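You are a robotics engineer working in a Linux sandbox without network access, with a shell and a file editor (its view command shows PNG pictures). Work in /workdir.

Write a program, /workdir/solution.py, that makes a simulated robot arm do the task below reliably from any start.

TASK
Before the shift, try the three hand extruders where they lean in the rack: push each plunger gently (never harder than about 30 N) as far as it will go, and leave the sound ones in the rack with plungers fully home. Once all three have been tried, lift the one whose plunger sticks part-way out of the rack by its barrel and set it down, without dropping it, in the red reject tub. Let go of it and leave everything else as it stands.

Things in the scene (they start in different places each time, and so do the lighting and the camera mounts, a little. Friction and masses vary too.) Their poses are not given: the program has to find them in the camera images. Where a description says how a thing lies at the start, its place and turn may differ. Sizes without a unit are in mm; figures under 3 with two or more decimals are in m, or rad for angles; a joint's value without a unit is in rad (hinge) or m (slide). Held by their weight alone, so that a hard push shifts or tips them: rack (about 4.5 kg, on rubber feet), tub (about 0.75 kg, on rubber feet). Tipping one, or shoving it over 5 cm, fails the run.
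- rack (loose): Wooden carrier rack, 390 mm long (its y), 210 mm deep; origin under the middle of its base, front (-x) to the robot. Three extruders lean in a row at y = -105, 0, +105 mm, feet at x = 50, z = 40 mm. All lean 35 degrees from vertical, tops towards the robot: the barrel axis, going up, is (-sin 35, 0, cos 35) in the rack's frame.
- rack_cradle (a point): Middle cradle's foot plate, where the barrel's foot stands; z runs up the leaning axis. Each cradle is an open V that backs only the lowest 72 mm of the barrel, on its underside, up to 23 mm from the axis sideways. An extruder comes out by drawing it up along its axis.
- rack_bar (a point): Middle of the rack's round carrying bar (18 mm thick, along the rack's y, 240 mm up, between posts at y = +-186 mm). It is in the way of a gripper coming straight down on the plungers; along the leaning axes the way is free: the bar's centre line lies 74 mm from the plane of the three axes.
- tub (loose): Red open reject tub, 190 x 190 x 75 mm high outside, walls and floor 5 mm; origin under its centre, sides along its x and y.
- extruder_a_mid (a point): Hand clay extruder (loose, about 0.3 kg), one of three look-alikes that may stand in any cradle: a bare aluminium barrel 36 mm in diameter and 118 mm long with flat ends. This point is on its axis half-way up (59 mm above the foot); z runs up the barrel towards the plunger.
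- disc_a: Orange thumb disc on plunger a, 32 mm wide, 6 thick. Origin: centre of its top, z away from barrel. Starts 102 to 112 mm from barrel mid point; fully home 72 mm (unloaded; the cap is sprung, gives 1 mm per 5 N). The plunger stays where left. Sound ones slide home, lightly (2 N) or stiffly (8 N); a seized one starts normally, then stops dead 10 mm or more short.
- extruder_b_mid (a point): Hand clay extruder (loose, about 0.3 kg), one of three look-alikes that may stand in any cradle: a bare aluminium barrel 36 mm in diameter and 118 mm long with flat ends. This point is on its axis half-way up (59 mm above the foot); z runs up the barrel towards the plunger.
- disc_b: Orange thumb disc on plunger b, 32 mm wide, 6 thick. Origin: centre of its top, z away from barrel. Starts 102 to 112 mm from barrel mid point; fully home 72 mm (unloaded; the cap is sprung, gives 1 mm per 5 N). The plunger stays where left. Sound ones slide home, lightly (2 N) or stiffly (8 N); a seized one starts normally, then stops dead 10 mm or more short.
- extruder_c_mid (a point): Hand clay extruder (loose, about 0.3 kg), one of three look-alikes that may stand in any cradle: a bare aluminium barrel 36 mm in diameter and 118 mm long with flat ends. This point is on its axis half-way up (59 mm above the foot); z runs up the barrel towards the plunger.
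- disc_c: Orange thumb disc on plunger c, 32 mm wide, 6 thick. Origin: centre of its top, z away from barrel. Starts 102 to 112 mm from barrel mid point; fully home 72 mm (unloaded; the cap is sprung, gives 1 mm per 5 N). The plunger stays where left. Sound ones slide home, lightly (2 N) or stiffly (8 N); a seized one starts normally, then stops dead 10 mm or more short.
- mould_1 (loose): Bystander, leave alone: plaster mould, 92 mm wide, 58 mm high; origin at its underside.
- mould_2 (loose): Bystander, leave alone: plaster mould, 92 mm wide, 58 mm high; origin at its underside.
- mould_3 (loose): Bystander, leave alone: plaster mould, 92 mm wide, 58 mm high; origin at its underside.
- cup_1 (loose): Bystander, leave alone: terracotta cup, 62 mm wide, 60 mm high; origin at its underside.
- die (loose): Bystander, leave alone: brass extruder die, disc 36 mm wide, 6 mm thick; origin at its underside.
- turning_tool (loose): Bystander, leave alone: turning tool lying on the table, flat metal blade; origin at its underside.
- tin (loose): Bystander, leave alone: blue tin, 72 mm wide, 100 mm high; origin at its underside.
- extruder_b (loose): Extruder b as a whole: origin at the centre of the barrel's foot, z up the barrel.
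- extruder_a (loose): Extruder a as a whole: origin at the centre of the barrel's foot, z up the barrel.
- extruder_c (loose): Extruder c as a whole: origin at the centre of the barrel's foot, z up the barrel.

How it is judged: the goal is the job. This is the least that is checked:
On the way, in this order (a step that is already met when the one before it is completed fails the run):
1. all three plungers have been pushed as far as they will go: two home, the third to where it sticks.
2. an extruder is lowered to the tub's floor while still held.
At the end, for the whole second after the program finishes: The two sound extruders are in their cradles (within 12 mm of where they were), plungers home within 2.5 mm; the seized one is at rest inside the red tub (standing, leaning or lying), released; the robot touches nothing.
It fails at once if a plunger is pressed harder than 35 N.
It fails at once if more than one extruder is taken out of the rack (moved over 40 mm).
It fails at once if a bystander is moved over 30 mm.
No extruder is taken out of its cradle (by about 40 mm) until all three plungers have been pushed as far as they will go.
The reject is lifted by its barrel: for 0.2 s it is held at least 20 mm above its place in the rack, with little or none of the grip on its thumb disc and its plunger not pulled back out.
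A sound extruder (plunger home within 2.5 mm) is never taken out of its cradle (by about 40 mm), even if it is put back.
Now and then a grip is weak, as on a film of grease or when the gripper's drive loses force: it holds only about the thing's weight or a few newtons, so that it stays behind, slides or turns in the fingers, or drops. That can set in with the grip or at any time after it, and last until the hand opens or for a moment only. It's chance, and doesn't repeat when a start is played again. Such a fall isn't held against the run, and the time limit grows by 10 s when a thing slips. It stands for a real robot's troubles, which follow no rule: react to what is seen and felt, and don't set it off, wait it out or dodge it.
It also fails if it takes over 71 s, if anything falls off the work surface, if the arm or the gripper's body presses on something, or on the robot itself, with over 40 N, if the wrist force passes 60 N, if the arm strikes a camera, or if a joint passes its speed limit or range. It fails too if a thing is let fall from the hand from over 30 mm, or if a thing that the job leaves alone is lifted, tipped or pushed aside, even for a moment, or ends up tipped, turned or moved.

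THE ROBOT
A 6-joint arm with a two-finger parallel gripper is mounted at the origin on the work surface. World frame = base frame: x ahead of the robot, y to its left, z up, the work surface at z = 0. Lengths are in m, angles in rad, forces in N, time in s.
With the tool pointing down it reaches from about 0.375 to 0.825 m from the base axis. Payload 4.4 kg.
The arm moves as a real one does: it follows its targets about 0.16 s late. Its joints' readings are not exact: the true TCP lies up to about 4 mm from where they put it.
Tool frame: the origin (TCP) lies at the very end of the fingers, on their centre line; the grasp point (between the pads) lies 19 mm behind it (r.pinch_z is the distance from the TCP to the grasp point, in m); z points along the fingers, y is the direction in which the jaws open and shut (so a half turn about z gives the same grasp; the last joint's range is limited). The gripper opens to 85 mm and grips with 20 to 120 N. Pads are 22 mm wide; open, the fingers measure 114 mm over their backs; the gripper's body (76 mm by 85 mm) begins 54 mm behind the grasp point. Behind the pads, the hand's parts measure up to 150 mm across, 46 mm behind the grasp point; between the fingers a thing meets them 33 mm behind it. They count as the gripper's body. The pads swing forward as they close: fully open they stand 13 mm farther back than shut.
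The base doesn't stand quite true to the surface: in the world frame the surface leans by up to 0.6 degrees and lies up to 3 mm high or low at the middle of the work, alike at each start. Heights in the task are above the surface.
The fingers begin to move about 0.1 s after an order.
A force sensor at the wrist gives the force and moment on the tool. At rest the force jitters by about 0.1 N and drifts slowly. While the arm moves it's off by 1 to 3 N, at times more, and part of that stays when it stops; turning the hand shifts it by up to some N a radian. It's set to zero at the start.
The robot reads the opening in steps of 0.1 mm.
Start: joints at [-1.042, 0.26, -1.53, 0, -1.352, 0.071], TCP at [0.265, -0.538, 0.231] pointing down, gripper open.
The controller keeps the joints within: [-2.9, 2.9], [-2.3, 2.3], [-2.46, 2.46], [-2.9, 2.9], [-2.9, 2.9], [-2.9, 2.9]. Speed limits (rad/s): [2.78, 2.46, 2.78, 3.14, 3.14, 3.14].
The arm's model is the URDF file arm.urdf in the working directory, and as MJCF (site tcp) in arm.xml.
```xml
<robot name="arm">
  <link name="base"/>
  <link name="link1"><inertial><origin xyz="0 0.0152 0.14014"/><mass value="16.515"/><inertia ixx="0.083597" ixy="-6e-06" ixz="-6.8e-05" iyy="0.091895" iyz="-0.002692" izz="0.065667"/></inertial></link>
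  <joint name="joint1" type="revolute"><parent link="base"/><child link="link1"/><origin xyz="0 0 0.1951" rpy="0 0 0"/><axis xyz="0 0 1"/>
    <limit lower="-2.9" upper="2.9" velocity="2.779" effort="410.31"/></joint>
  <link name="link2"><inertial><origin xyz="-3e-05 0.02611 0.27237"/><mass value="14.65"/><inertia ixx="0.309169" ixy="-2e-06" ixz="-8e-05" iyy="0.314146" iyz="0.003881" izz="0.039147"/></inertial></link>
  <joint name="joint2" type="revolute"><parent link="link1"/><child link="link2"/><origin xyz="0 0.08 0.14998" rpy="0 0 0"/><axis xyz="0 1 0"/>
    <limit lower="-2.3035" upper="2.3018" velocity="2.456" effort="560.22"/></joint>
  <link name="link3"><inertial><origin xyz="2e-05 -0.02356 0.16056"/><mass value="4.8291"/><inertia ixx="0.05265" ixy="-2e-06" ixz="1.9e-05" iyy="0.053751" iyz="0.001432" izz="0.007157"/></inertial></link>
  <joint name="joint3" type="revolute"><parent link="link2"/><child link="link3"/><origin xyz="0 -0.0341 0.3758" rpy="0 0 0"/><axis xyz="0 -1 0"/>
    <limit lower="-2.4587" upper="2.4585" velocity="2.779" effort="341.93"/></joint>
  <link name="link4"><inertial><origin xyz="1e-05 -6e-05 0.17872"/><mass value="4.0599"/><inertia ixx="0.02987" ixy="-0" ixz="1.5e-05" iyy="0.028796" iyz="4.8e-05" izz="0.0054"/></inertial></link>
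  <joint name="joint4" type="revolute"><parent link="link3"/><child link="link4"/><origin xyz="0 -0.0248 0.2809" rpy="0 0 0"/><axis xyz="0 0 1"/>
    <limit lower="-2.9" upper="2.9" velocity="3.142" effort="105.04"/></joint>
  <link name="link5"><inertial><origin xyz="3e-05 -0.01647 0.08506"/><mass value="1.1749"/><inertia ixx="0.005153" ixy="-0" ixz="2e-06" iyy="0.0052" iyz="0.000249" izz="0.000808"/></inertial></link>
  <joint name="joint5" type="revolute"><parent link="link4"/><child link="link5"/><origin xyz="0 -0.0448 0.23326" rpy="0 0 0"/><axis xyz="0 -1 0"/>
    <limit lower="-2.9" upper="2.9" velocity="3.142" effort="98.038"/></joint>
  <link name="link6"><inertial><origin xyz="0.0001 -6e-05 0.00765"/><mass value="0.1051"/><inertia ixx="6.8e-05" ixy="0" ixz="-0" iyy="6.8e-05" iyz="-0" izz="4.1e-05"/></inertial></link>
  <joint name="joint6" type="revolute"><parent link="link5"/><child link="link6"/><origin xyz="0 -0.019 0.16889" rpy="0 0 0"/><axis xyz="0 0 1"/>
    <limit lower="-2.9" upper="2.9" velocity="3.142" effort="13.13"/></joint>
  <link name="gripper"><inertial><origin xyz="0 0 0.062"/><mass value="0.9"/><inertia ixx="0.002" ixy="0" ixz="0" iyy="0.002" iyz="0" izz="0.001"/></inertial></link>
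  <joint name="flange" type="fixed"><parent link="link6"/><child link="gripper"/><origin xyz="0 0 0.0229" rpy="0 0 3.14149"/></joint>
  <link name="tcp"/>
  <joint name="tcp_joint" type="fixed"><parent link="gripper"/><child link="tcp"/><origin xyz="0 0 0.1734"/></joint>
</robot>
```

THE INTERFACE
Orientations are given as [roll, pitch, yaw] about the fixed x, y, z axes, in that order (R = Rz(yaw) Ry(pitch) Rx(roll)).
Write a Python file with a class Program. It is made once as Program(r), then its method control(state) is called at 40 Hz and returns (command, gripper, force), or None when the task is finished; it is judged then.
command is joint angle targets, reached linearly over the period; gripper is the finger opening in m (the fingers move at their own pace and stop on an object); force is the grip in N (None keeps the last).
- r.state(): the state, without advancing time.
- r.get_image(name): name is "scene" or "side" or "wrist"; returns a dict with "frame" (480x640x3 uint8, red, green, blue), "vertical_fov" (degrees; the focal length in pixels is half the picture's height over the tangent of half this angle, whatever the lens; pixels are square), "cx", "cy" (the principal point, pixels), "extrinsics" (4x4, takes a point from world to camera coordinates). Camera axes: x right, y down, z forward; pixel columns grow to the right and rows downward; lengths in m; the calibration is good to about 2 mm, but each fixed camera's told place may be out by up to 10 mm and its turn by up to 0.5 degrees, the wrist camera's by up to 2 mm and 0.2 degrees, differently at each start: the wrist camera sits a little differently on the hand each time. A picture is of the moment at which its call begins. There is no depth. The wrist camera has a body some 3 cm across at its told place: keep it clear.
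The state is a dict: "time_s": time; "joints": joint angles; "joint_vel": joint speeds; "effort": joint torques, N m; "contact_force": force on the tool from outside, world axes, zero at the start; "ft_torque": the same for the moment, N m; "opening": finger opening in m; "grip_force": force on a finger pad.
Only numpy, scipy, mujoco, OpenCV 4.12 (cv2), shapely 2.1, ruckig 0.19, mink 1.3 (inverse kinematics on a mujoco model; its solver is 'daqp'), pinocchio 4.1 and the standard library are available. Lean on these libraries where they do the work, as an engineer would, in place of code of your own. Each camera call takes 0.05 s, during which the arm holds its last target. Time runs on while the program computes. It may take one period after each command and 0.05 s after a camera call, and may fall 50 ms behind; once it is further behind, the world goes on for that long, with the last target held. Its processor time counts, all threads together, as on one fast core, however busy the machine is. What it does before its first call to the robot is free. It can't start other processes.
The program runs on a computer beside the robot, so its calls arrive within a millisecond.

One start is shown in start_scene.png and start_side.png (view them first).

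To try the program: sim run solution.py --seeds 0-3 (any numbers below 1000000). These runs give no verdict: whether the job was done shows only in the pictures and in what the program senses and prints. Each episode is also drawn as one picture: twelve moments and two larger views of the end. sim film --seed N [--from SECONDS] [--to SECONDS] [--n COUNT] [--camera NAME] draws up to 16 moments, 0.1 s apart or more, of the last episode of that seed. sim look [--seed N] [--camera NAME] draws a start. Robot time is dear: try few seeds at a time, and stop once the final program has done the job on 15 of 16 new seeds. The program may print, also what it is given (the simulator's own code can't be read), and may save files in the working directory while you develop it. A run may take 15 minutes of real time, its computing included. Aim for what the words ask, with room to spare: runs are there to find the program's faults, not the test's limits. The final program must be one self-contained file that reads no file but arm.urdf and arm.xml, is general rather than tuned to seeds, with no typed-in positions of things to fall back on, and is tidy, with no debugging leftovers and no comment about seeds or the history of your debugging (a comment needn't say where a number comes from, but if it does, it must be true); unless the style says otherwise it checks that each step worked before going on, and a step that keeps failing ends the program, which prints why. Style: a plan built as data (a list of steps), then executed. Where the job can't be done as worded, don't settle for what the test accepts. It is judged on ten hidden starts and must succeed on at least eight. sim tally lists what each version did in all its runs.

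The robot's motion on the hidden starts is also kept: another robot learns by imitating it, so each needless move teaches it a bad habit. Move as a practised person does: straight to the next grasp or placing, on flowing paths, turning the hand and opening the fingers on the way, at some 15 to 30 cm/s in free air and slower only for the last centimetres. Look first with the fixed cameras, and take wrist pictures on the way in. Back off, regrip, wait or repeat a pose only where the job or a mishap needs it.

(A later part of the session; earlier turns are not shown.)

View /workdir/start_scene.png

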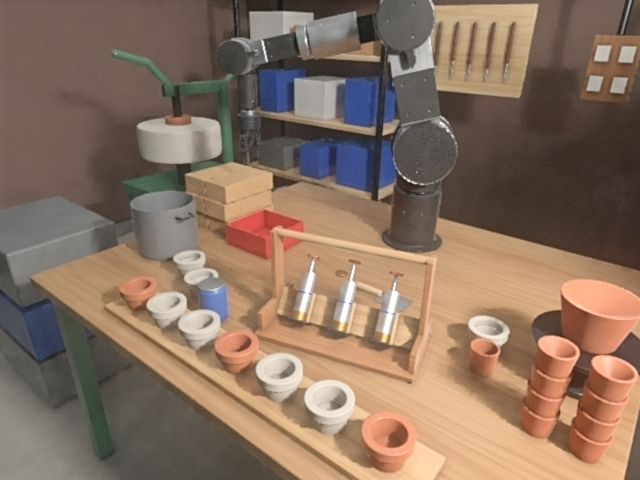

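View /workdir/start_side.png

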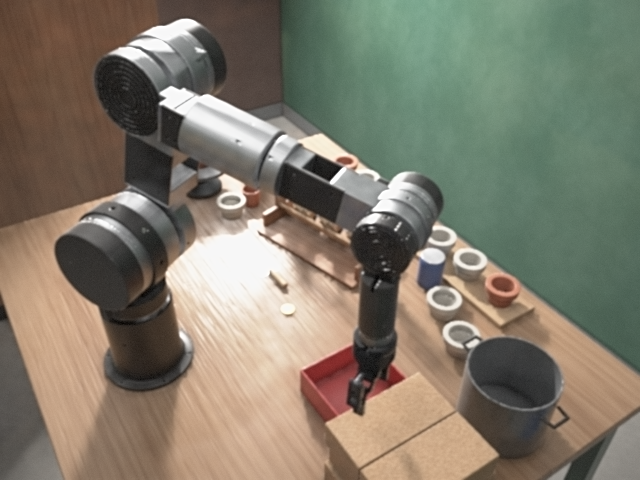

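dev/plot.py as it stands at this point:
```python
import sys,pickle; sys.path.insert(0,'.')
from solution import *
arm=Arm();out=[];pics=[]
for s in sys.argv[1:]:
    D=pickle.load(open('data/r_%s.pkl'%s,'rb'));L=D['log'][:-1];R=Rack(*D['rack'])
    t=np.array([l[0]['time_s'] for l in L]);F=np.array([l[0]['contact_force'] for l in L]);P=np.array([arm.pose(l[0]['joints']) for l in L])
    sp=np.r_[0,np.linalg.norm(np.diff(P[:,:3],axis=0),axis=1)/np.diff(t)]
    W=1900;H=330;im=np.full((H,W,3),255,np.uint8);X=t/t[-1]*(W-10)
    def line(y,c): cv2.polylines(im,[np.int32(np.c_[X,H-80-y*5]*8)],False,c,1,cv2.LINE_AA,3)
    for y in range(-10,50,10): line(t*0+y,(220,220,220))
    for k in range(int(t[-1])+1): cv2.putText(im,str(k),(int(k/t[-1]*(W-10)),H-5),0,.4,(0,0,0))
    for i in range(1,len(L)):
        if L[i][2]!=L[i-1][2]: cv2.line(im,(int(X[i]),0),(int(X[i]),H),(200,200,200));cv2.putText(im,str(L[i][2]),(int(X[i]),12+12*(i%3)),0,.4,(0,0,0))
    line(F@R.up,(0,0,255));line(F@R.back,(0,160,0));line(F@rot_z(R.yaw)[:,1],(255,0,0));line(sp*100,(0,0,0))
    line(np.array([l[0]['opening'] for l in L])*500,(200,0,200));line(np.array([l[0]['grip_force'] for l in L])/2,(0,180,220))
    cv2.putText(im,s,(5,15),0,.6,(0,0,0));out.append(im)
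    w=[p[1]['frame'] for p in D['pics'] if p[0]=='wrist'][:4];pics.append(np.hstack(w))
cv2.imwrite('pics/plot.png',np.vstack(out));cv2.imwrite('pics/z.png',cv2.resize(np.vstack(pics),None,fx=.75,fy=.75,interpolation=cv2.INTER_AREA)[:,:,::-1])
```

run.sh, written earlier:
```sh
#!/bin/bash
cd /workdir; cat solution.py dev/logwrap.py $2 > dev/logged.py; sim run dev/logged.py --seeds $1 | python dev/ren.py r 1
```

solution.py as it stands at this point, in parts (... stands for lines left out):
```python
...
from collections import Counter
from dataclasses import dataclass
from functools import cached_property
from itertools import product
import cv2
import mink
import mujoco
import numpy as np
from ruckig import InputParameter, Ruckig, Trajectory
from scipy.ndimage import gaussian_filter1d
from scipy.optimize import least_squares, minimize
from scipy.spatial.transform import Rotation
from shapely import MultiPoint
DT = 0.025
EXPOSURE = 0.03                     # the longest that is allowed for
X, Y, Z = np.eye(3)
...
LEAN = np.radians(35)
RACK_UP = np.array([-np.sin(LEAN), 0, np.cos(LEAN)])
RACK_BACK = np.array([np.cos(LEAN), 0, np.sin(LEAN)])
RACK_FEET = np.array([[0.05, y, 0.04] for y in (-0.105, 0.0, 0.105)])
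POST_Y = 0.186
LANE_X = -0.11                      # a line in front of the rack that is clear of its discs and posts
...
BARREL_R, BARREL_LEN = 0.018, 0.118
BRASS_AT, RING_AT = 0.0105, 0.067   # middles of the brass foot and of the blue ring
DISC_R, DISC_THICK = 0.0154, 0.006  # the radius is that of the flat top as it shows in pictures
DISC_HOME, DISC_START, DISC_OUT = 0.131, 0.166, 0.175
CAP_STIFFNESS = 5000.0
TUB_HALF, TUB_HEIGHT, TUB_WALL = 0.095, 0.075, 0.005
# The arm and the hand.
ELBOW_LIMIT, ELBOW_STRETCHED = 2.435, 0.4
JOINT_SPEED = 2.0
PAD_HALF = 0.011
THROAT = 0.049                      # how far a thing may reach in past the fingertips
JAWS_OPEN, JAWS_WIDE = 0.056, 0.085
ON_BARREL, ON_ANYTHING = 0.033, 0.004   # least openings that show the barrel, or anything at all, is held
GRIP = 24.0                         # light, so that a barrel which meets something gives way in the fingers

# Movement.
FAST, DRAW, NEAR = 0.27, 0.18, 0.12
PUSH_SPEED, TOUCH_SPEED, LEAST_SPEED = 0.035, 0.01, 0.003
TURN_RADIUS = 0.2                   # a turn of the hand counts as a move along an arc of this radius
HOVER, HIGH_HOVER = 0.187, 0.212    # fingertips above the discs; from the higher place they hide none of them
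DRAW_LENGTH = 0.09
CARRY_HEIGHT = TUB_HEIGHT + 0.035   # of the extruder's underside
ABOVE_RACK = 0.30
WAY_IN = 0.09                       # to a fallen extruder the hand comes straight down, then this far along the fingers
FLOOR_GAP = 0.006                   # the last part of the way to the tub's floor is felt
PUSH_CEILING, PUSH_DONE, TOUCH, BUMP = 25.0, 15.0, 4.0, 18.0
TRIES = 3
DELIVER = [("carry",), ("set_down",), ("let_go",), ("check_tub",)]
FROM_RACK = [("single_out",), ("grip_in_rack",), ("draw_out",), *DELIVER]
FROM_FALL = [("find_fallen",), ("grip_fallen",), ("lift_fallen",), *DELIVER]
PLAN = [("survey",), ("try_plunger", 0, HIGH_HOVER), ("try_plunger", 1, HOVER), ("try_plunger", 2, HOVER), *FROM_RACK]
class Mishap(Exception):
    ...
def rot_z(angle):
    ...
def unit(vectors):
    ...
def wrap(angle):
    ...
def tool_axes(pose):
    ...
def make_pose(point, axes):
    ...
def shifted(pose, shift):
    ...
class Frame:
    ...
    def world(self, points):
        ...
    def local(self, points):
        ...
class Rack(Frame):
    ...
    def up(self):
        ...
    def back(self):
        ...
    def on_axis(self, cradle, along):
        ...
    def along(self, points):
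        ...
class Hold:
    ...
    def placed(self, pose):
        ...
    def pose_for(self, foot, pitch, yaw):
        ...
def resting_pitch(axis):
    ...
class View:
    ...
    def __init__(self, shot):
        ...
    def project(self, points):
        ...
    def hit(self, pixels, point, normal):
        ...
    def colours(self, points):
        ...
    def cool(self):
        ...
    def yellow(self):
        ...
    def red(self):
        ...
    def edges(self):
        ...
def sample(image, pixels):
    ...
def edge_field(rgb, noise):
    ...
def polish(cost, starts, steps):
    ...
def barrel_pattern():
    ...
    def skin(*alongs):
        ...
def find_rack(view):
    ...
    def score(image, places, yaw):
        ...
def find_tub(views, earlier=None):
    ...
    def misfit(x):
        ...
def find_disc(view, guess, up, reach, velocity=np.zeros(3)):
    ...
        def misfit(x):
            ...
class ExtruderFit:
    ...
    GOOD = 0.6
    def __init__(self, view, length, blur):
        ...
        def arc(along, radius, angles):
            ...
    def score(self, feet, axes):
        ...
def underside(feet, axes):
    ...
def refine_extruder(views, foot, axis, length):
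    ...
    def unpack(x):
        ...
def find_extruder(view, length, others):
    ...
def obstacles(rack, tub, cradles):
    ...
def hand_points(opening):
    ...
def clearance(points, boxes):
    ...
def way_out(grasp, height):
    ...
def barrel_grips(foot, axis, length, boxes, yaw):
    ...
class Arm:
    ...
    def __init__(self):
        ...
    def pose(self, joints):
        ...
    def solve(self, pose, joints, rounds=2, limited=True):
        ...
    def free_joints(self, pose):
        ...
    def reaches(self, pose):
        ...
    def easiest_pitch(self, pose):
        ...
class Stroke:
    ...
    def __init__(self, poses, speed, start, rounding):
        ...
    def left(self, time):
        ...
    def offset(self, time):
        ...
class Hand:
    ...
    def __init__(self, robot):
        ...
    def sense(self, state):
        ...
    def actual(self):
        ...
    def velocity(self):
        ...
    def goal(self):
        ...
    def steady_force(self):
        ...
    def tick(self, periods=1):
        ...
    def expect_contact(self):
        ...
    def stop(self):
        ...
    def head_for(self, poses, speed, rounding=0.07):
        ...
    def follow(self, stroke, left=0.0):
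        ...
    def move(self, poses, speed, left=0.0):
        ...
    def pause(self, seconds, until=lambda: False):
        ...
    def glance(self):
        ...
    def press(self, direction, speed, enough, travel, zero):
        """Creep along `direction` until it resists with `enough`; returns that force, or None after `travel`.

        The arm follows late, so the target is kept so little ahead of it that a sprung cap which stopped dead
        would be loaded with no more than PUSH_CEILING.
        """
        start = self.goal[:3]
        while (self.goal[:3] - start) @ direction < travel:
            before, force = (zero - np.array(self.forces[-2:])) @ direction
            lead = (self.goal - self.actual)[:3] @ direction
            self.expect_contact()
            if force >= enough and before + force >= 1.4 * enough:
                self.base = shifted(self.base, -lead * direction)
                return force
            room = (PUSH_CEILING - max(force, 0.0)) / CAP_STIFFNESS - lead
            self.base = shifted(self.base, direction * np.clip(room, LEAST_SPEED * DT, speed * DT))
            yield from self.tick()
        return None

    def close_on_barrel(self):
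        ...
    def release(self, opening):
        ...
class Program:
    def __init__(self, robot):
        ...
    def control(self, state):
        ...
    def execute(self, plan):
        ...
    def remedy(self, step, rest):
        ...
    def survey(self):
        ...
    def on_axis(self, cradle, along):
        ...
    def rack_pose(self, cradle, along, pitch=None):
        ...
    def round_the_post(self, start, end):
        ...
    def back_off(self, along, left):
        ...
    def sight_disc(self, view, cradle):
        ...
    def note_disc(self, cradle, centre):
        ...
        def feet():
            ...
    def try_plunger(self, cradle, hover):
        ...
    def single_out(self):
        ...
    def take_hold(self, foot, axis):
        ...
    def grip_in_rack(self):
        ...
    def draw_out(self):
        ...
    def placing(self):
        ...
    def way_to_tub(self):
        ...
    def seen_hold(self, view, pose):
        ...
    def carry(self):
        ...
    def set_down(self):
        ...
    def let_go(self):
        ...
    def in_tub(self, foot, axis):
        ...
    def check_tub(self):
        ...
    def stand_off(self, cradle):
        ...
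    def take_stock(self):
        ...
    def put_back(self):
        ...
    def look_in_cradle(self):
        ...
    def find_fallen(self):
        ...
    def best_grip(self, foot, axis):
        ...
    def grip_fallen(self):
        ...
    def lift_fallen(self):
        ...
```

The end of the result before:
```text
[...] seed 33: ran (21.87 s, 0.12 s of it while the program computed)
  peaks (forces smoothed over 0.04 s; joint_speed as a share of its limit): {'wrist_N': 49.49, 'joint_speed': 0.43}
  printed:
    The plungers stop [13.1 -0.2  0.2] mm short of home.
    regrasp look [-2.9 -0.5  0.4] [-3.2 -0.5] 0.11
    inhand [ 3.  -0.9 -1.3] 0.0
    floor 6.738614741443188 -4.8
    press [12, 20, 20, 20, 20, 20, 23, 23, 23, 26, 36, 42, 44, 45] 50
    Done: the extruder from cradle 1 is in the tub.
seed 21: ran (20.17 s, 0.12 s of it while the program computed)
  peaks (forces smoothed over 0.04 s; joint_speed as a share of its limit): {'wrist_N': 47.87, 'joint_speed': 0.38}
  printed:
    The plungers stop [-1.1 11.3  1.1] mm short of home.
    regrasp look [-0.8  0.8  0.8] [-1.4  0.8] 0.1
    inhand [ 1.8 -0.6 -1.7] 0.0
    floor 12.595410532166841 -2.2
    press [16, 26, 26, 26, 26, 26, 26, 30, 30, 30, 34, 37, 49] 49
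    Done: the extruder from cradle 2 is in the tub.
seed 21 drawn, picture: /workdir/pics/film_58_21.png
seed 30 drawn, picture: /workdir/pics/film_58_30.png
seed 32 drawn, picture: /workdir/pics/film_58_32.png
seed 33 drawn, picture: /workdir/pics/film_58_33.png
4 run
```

```bash
cd /workdir; sed -i 's/^GRIP = 24.0/GRIP = 22.0/; s/shifted(self.base, -lead \* direction)/shifted(self.base, -(lead + 0.0003) * direction)/' solution.py; dev/run.sh 40-51 | grep -v drawn; python dev/plot.py 40 41 42 43 44
```

View /workdir/pics/plot.png

```text
seed 40: ran (23.5 s, 0.45 s of it while the program computed)
  peaks (forces smoothed over 0.04 s; joint_speed as a share of its limit): {'wrist_N': 23.91, 'joint_speed': 0.45}
  printed:
    The plungers stop [-0.   0.  10.3] mm short of home.
    regrasp look [-2.5  2.1 -0.7] [-2.1  2.1] 0.08
    inhand [ 0.2 -3.   2.5] -20.0
    The extruder has turned in the fingers; setting it upright.
    floor 5.860386013743997 -13.6
    20.4 s, check_tub: the extruder is not seen where it was set down
    fallen (array([ 0.59136512, -0.21899632,  0.01574155]), array([-0.97260904,  0.10380876,  0.20797932]))
    Done: the extruder from cradle 3 is in the tub.
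seed 41: ran (20.15 s, 0.15 s of it while the program computed)
  peaks (forces smoothed over 0.04 s; joint_speed as a share of its limit): {'wrist_N': 21.21, 'joint_speed': 0.41}
  printed:
    The plungers stop [ 0.2 -0.2 11.4] mm short of home.
    regrasp look [ 2.3 -0.6  3.3] [ 0.4 -0.7] 0.08
    inhand [ 2.3 -0.9 -1.6] 0.0
    floor 6.118616542422245 -1.1
    Done: the extruder from cradle 3 is in the tub.
seed 42: ran (19.26 s, 0.13 s of it while the program computed)
  peaks (forces smoothed over 0.04 s; joint_speed as a share of its limit): {'wrist_N': 22.63, 'joint_speed': 0.4}
  printed:
    The plungers stop [ 0.2 -0.2 11.1] mm short of home.
    regrasp look [ 1.4 -1.3 -1. ] [ 1.9 -1.3] 0.08
    inhand [ 3.2 -2.  -0.8] 0.0
    floor 8.192026561701628 -0.0
    Done: the extruder from cradle 3 is in the tub.
seed 43: ran (19.75 s, 0.15 s of it while the program computed)
  peaks (forces smoothed over 0.04 s; joint_speed as a share of its limit): {'wrist_N': 21.67, 'joint_speed': 0.42}
  printed:
    The plungers stop [ 0.1 -0.1 11.6] mm short of home.
    regrasp look [-3.1  1.  -0.4] [-2.8  1. ] 0.08
    inhand [ 4.2 -0.7 -1.2] -2.0
    floor 9.585153442195535 -2.1
    Done: the extruder from cradle 3 is in the tub.
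seed 44: ran (20.3 s, 0.1 s of it while the program computed)
  peaks (forces smoothed over 0.04 s; joint_speed as a share of its limit): {'wrist_N': 22.26, 'joint_speed': 0.44}
  printed:
    The plungers stop [-0.2  0.2 12.8] mm short of home.
    regrasp look [-4.1  1.6  0.4] [-4.4  1.6] 0.08
    inhand [ 3.1 -2.3 -2.3] -2.0
    floor 7.768324635379255 -3.1
    Done: the extruder from cradle 3 is in the tub.
seed 45: ran (20.32 s, 0.17 s of it while the program computed)
  peaks (forces smoothed over 0.04 s; joint_speed as a share of its limit): {'wrist_N': 22.14, 'joint_speed': 0.41}
  printed:
    The plungers stop [ 0.4 11.8 -0.4] mm short of home.
    regrasp look [-0.1  0.4  0.1] [-0.2  0.4] 0.16
    inhand [ 1.7 -1.   0.5] 0.0
    floor 5.5560965470738175 -1.6
    Done: the extruder from cradle 2 is in the tub.
seed 46: ran (19.73 s, 0.31 s of it while the program computed)
  peaks (forces smoothed over 0.04 s; joint_speed as a share of its limit): {'wrist_N': 24.45, 'joint_speed': 0.36}
  printed:
    The plungers stop [ 0.4 -0.4 11.9] mm short of home.
    regrasp look [0.6 0.2 1.6] [-0.4  0.1] 0.08
    inhand [ 4.3 -0.8 -1.1] -2.0
    floor 7.203335127856305 -1.2
    Done: the extruder from cradle 3 is in the tub.
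seed 47: ran (30.54 s, 0.39 s of it while the program computed)
  peaks (forces smoothed over 0.04 s; joint_speed as a share of its limit): {'wrist_N': 21.17, 'joint_speed': 0.45}
  printed:
    The plungers stop [-0.  12.6  0. ] mm short of home.
    regrasp look [-3.3 -2.  -3.1] [-1.8 -1.9] 0.16
    inhand [-2.7 -1.2 14.3] -22.0
    The extruder has turned in the fingers; setting it upright.
    floor None -23.6
    20.5 s, set_down: the tub's floor was not felt
    floor 7.367052426333846 -27.2
    27.4 s, check_tub: the extruder is not seen where it was set down
    fallen (array([ 0.5804479 , -0.24151796,  0.0163301 ]), array([-0.98260739,  0.1148221 ,  0.14594043]))
    Done: the extruder from cradle 2 is in the tub.
seed 48: ran (20.44 s, 0.09 s of it while the program computed)
  peaks (forces smoothed over 0.04 s; joint_speed as a share of its limit): {'wrist_N': 21.84, 'joint_speed': 0.41}
  printed:
    The plungers stop [12.  0. -0.] mm short of home.
    regrasp look [-0.1  0.6 -0.7] [0.2 0.7] 0.12
    inhand [ 1.4 -2.3  0.8] 0.0
    floor 7.320678239575637 -3.5
    Done: the extruder from cradle 1 is in the tub.
seed 49: ran (20.46 s, 0.13 s of it while the program computed)
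  peaks (forces smoothed over 0.04 s; joint_speed as a share of its limit): {'wrist_N': 22.9, 'joint_speed': 0.4}
  printed:
    The plungers stop [11.7 -0.2  0.2] mm short of home.
    regrasp look [-4.1  1.9  3.5] [-5.9  1.9] 0.13
    inhand [-6.7  0.8  9.1] 4.0
    floor 4.57079329300517 -10.7
    Done: the extruder from cradle 1 is in the tub.
seed 50: ran (21.27 s, 0.14 s of it while the program computed)
  peaks (forces smoothed over 0.04 s; joint_speed as a share of its limit): {'wrist_N': 21.94, 'joint_speed': 0.37}
  printed:
    The plungers stop [-0.1  0.1 12.1] mm short of home.
    regrasp look None None 0.08
    inhand [-6.5  0.8 10.3] 2.0
    floor 5.214412457056897 -11.2
    Done: the extruder from cradle 3 is in the tub.
seed 51: ran (21.87 s, 0.12 s of it while the program computed)
  peaks (forces smoothed over 0.04 s; joint_speed as a share of its limit): {'wrist_N': 22.27, 'joint_speed': 0.43}
  printed:
    The plungers stop [-0.4  0.4 12.6] mm short of home.
    regrasp look [ 1.4  1.4 -1.3] [2.  1.4] 0.08
    inhand [-4.4 -1.6 10.9] 0.0
    floor 12.213110355526243 -14.0
    Done: the extruder from cradle 3 is in the tub.
12 run
```

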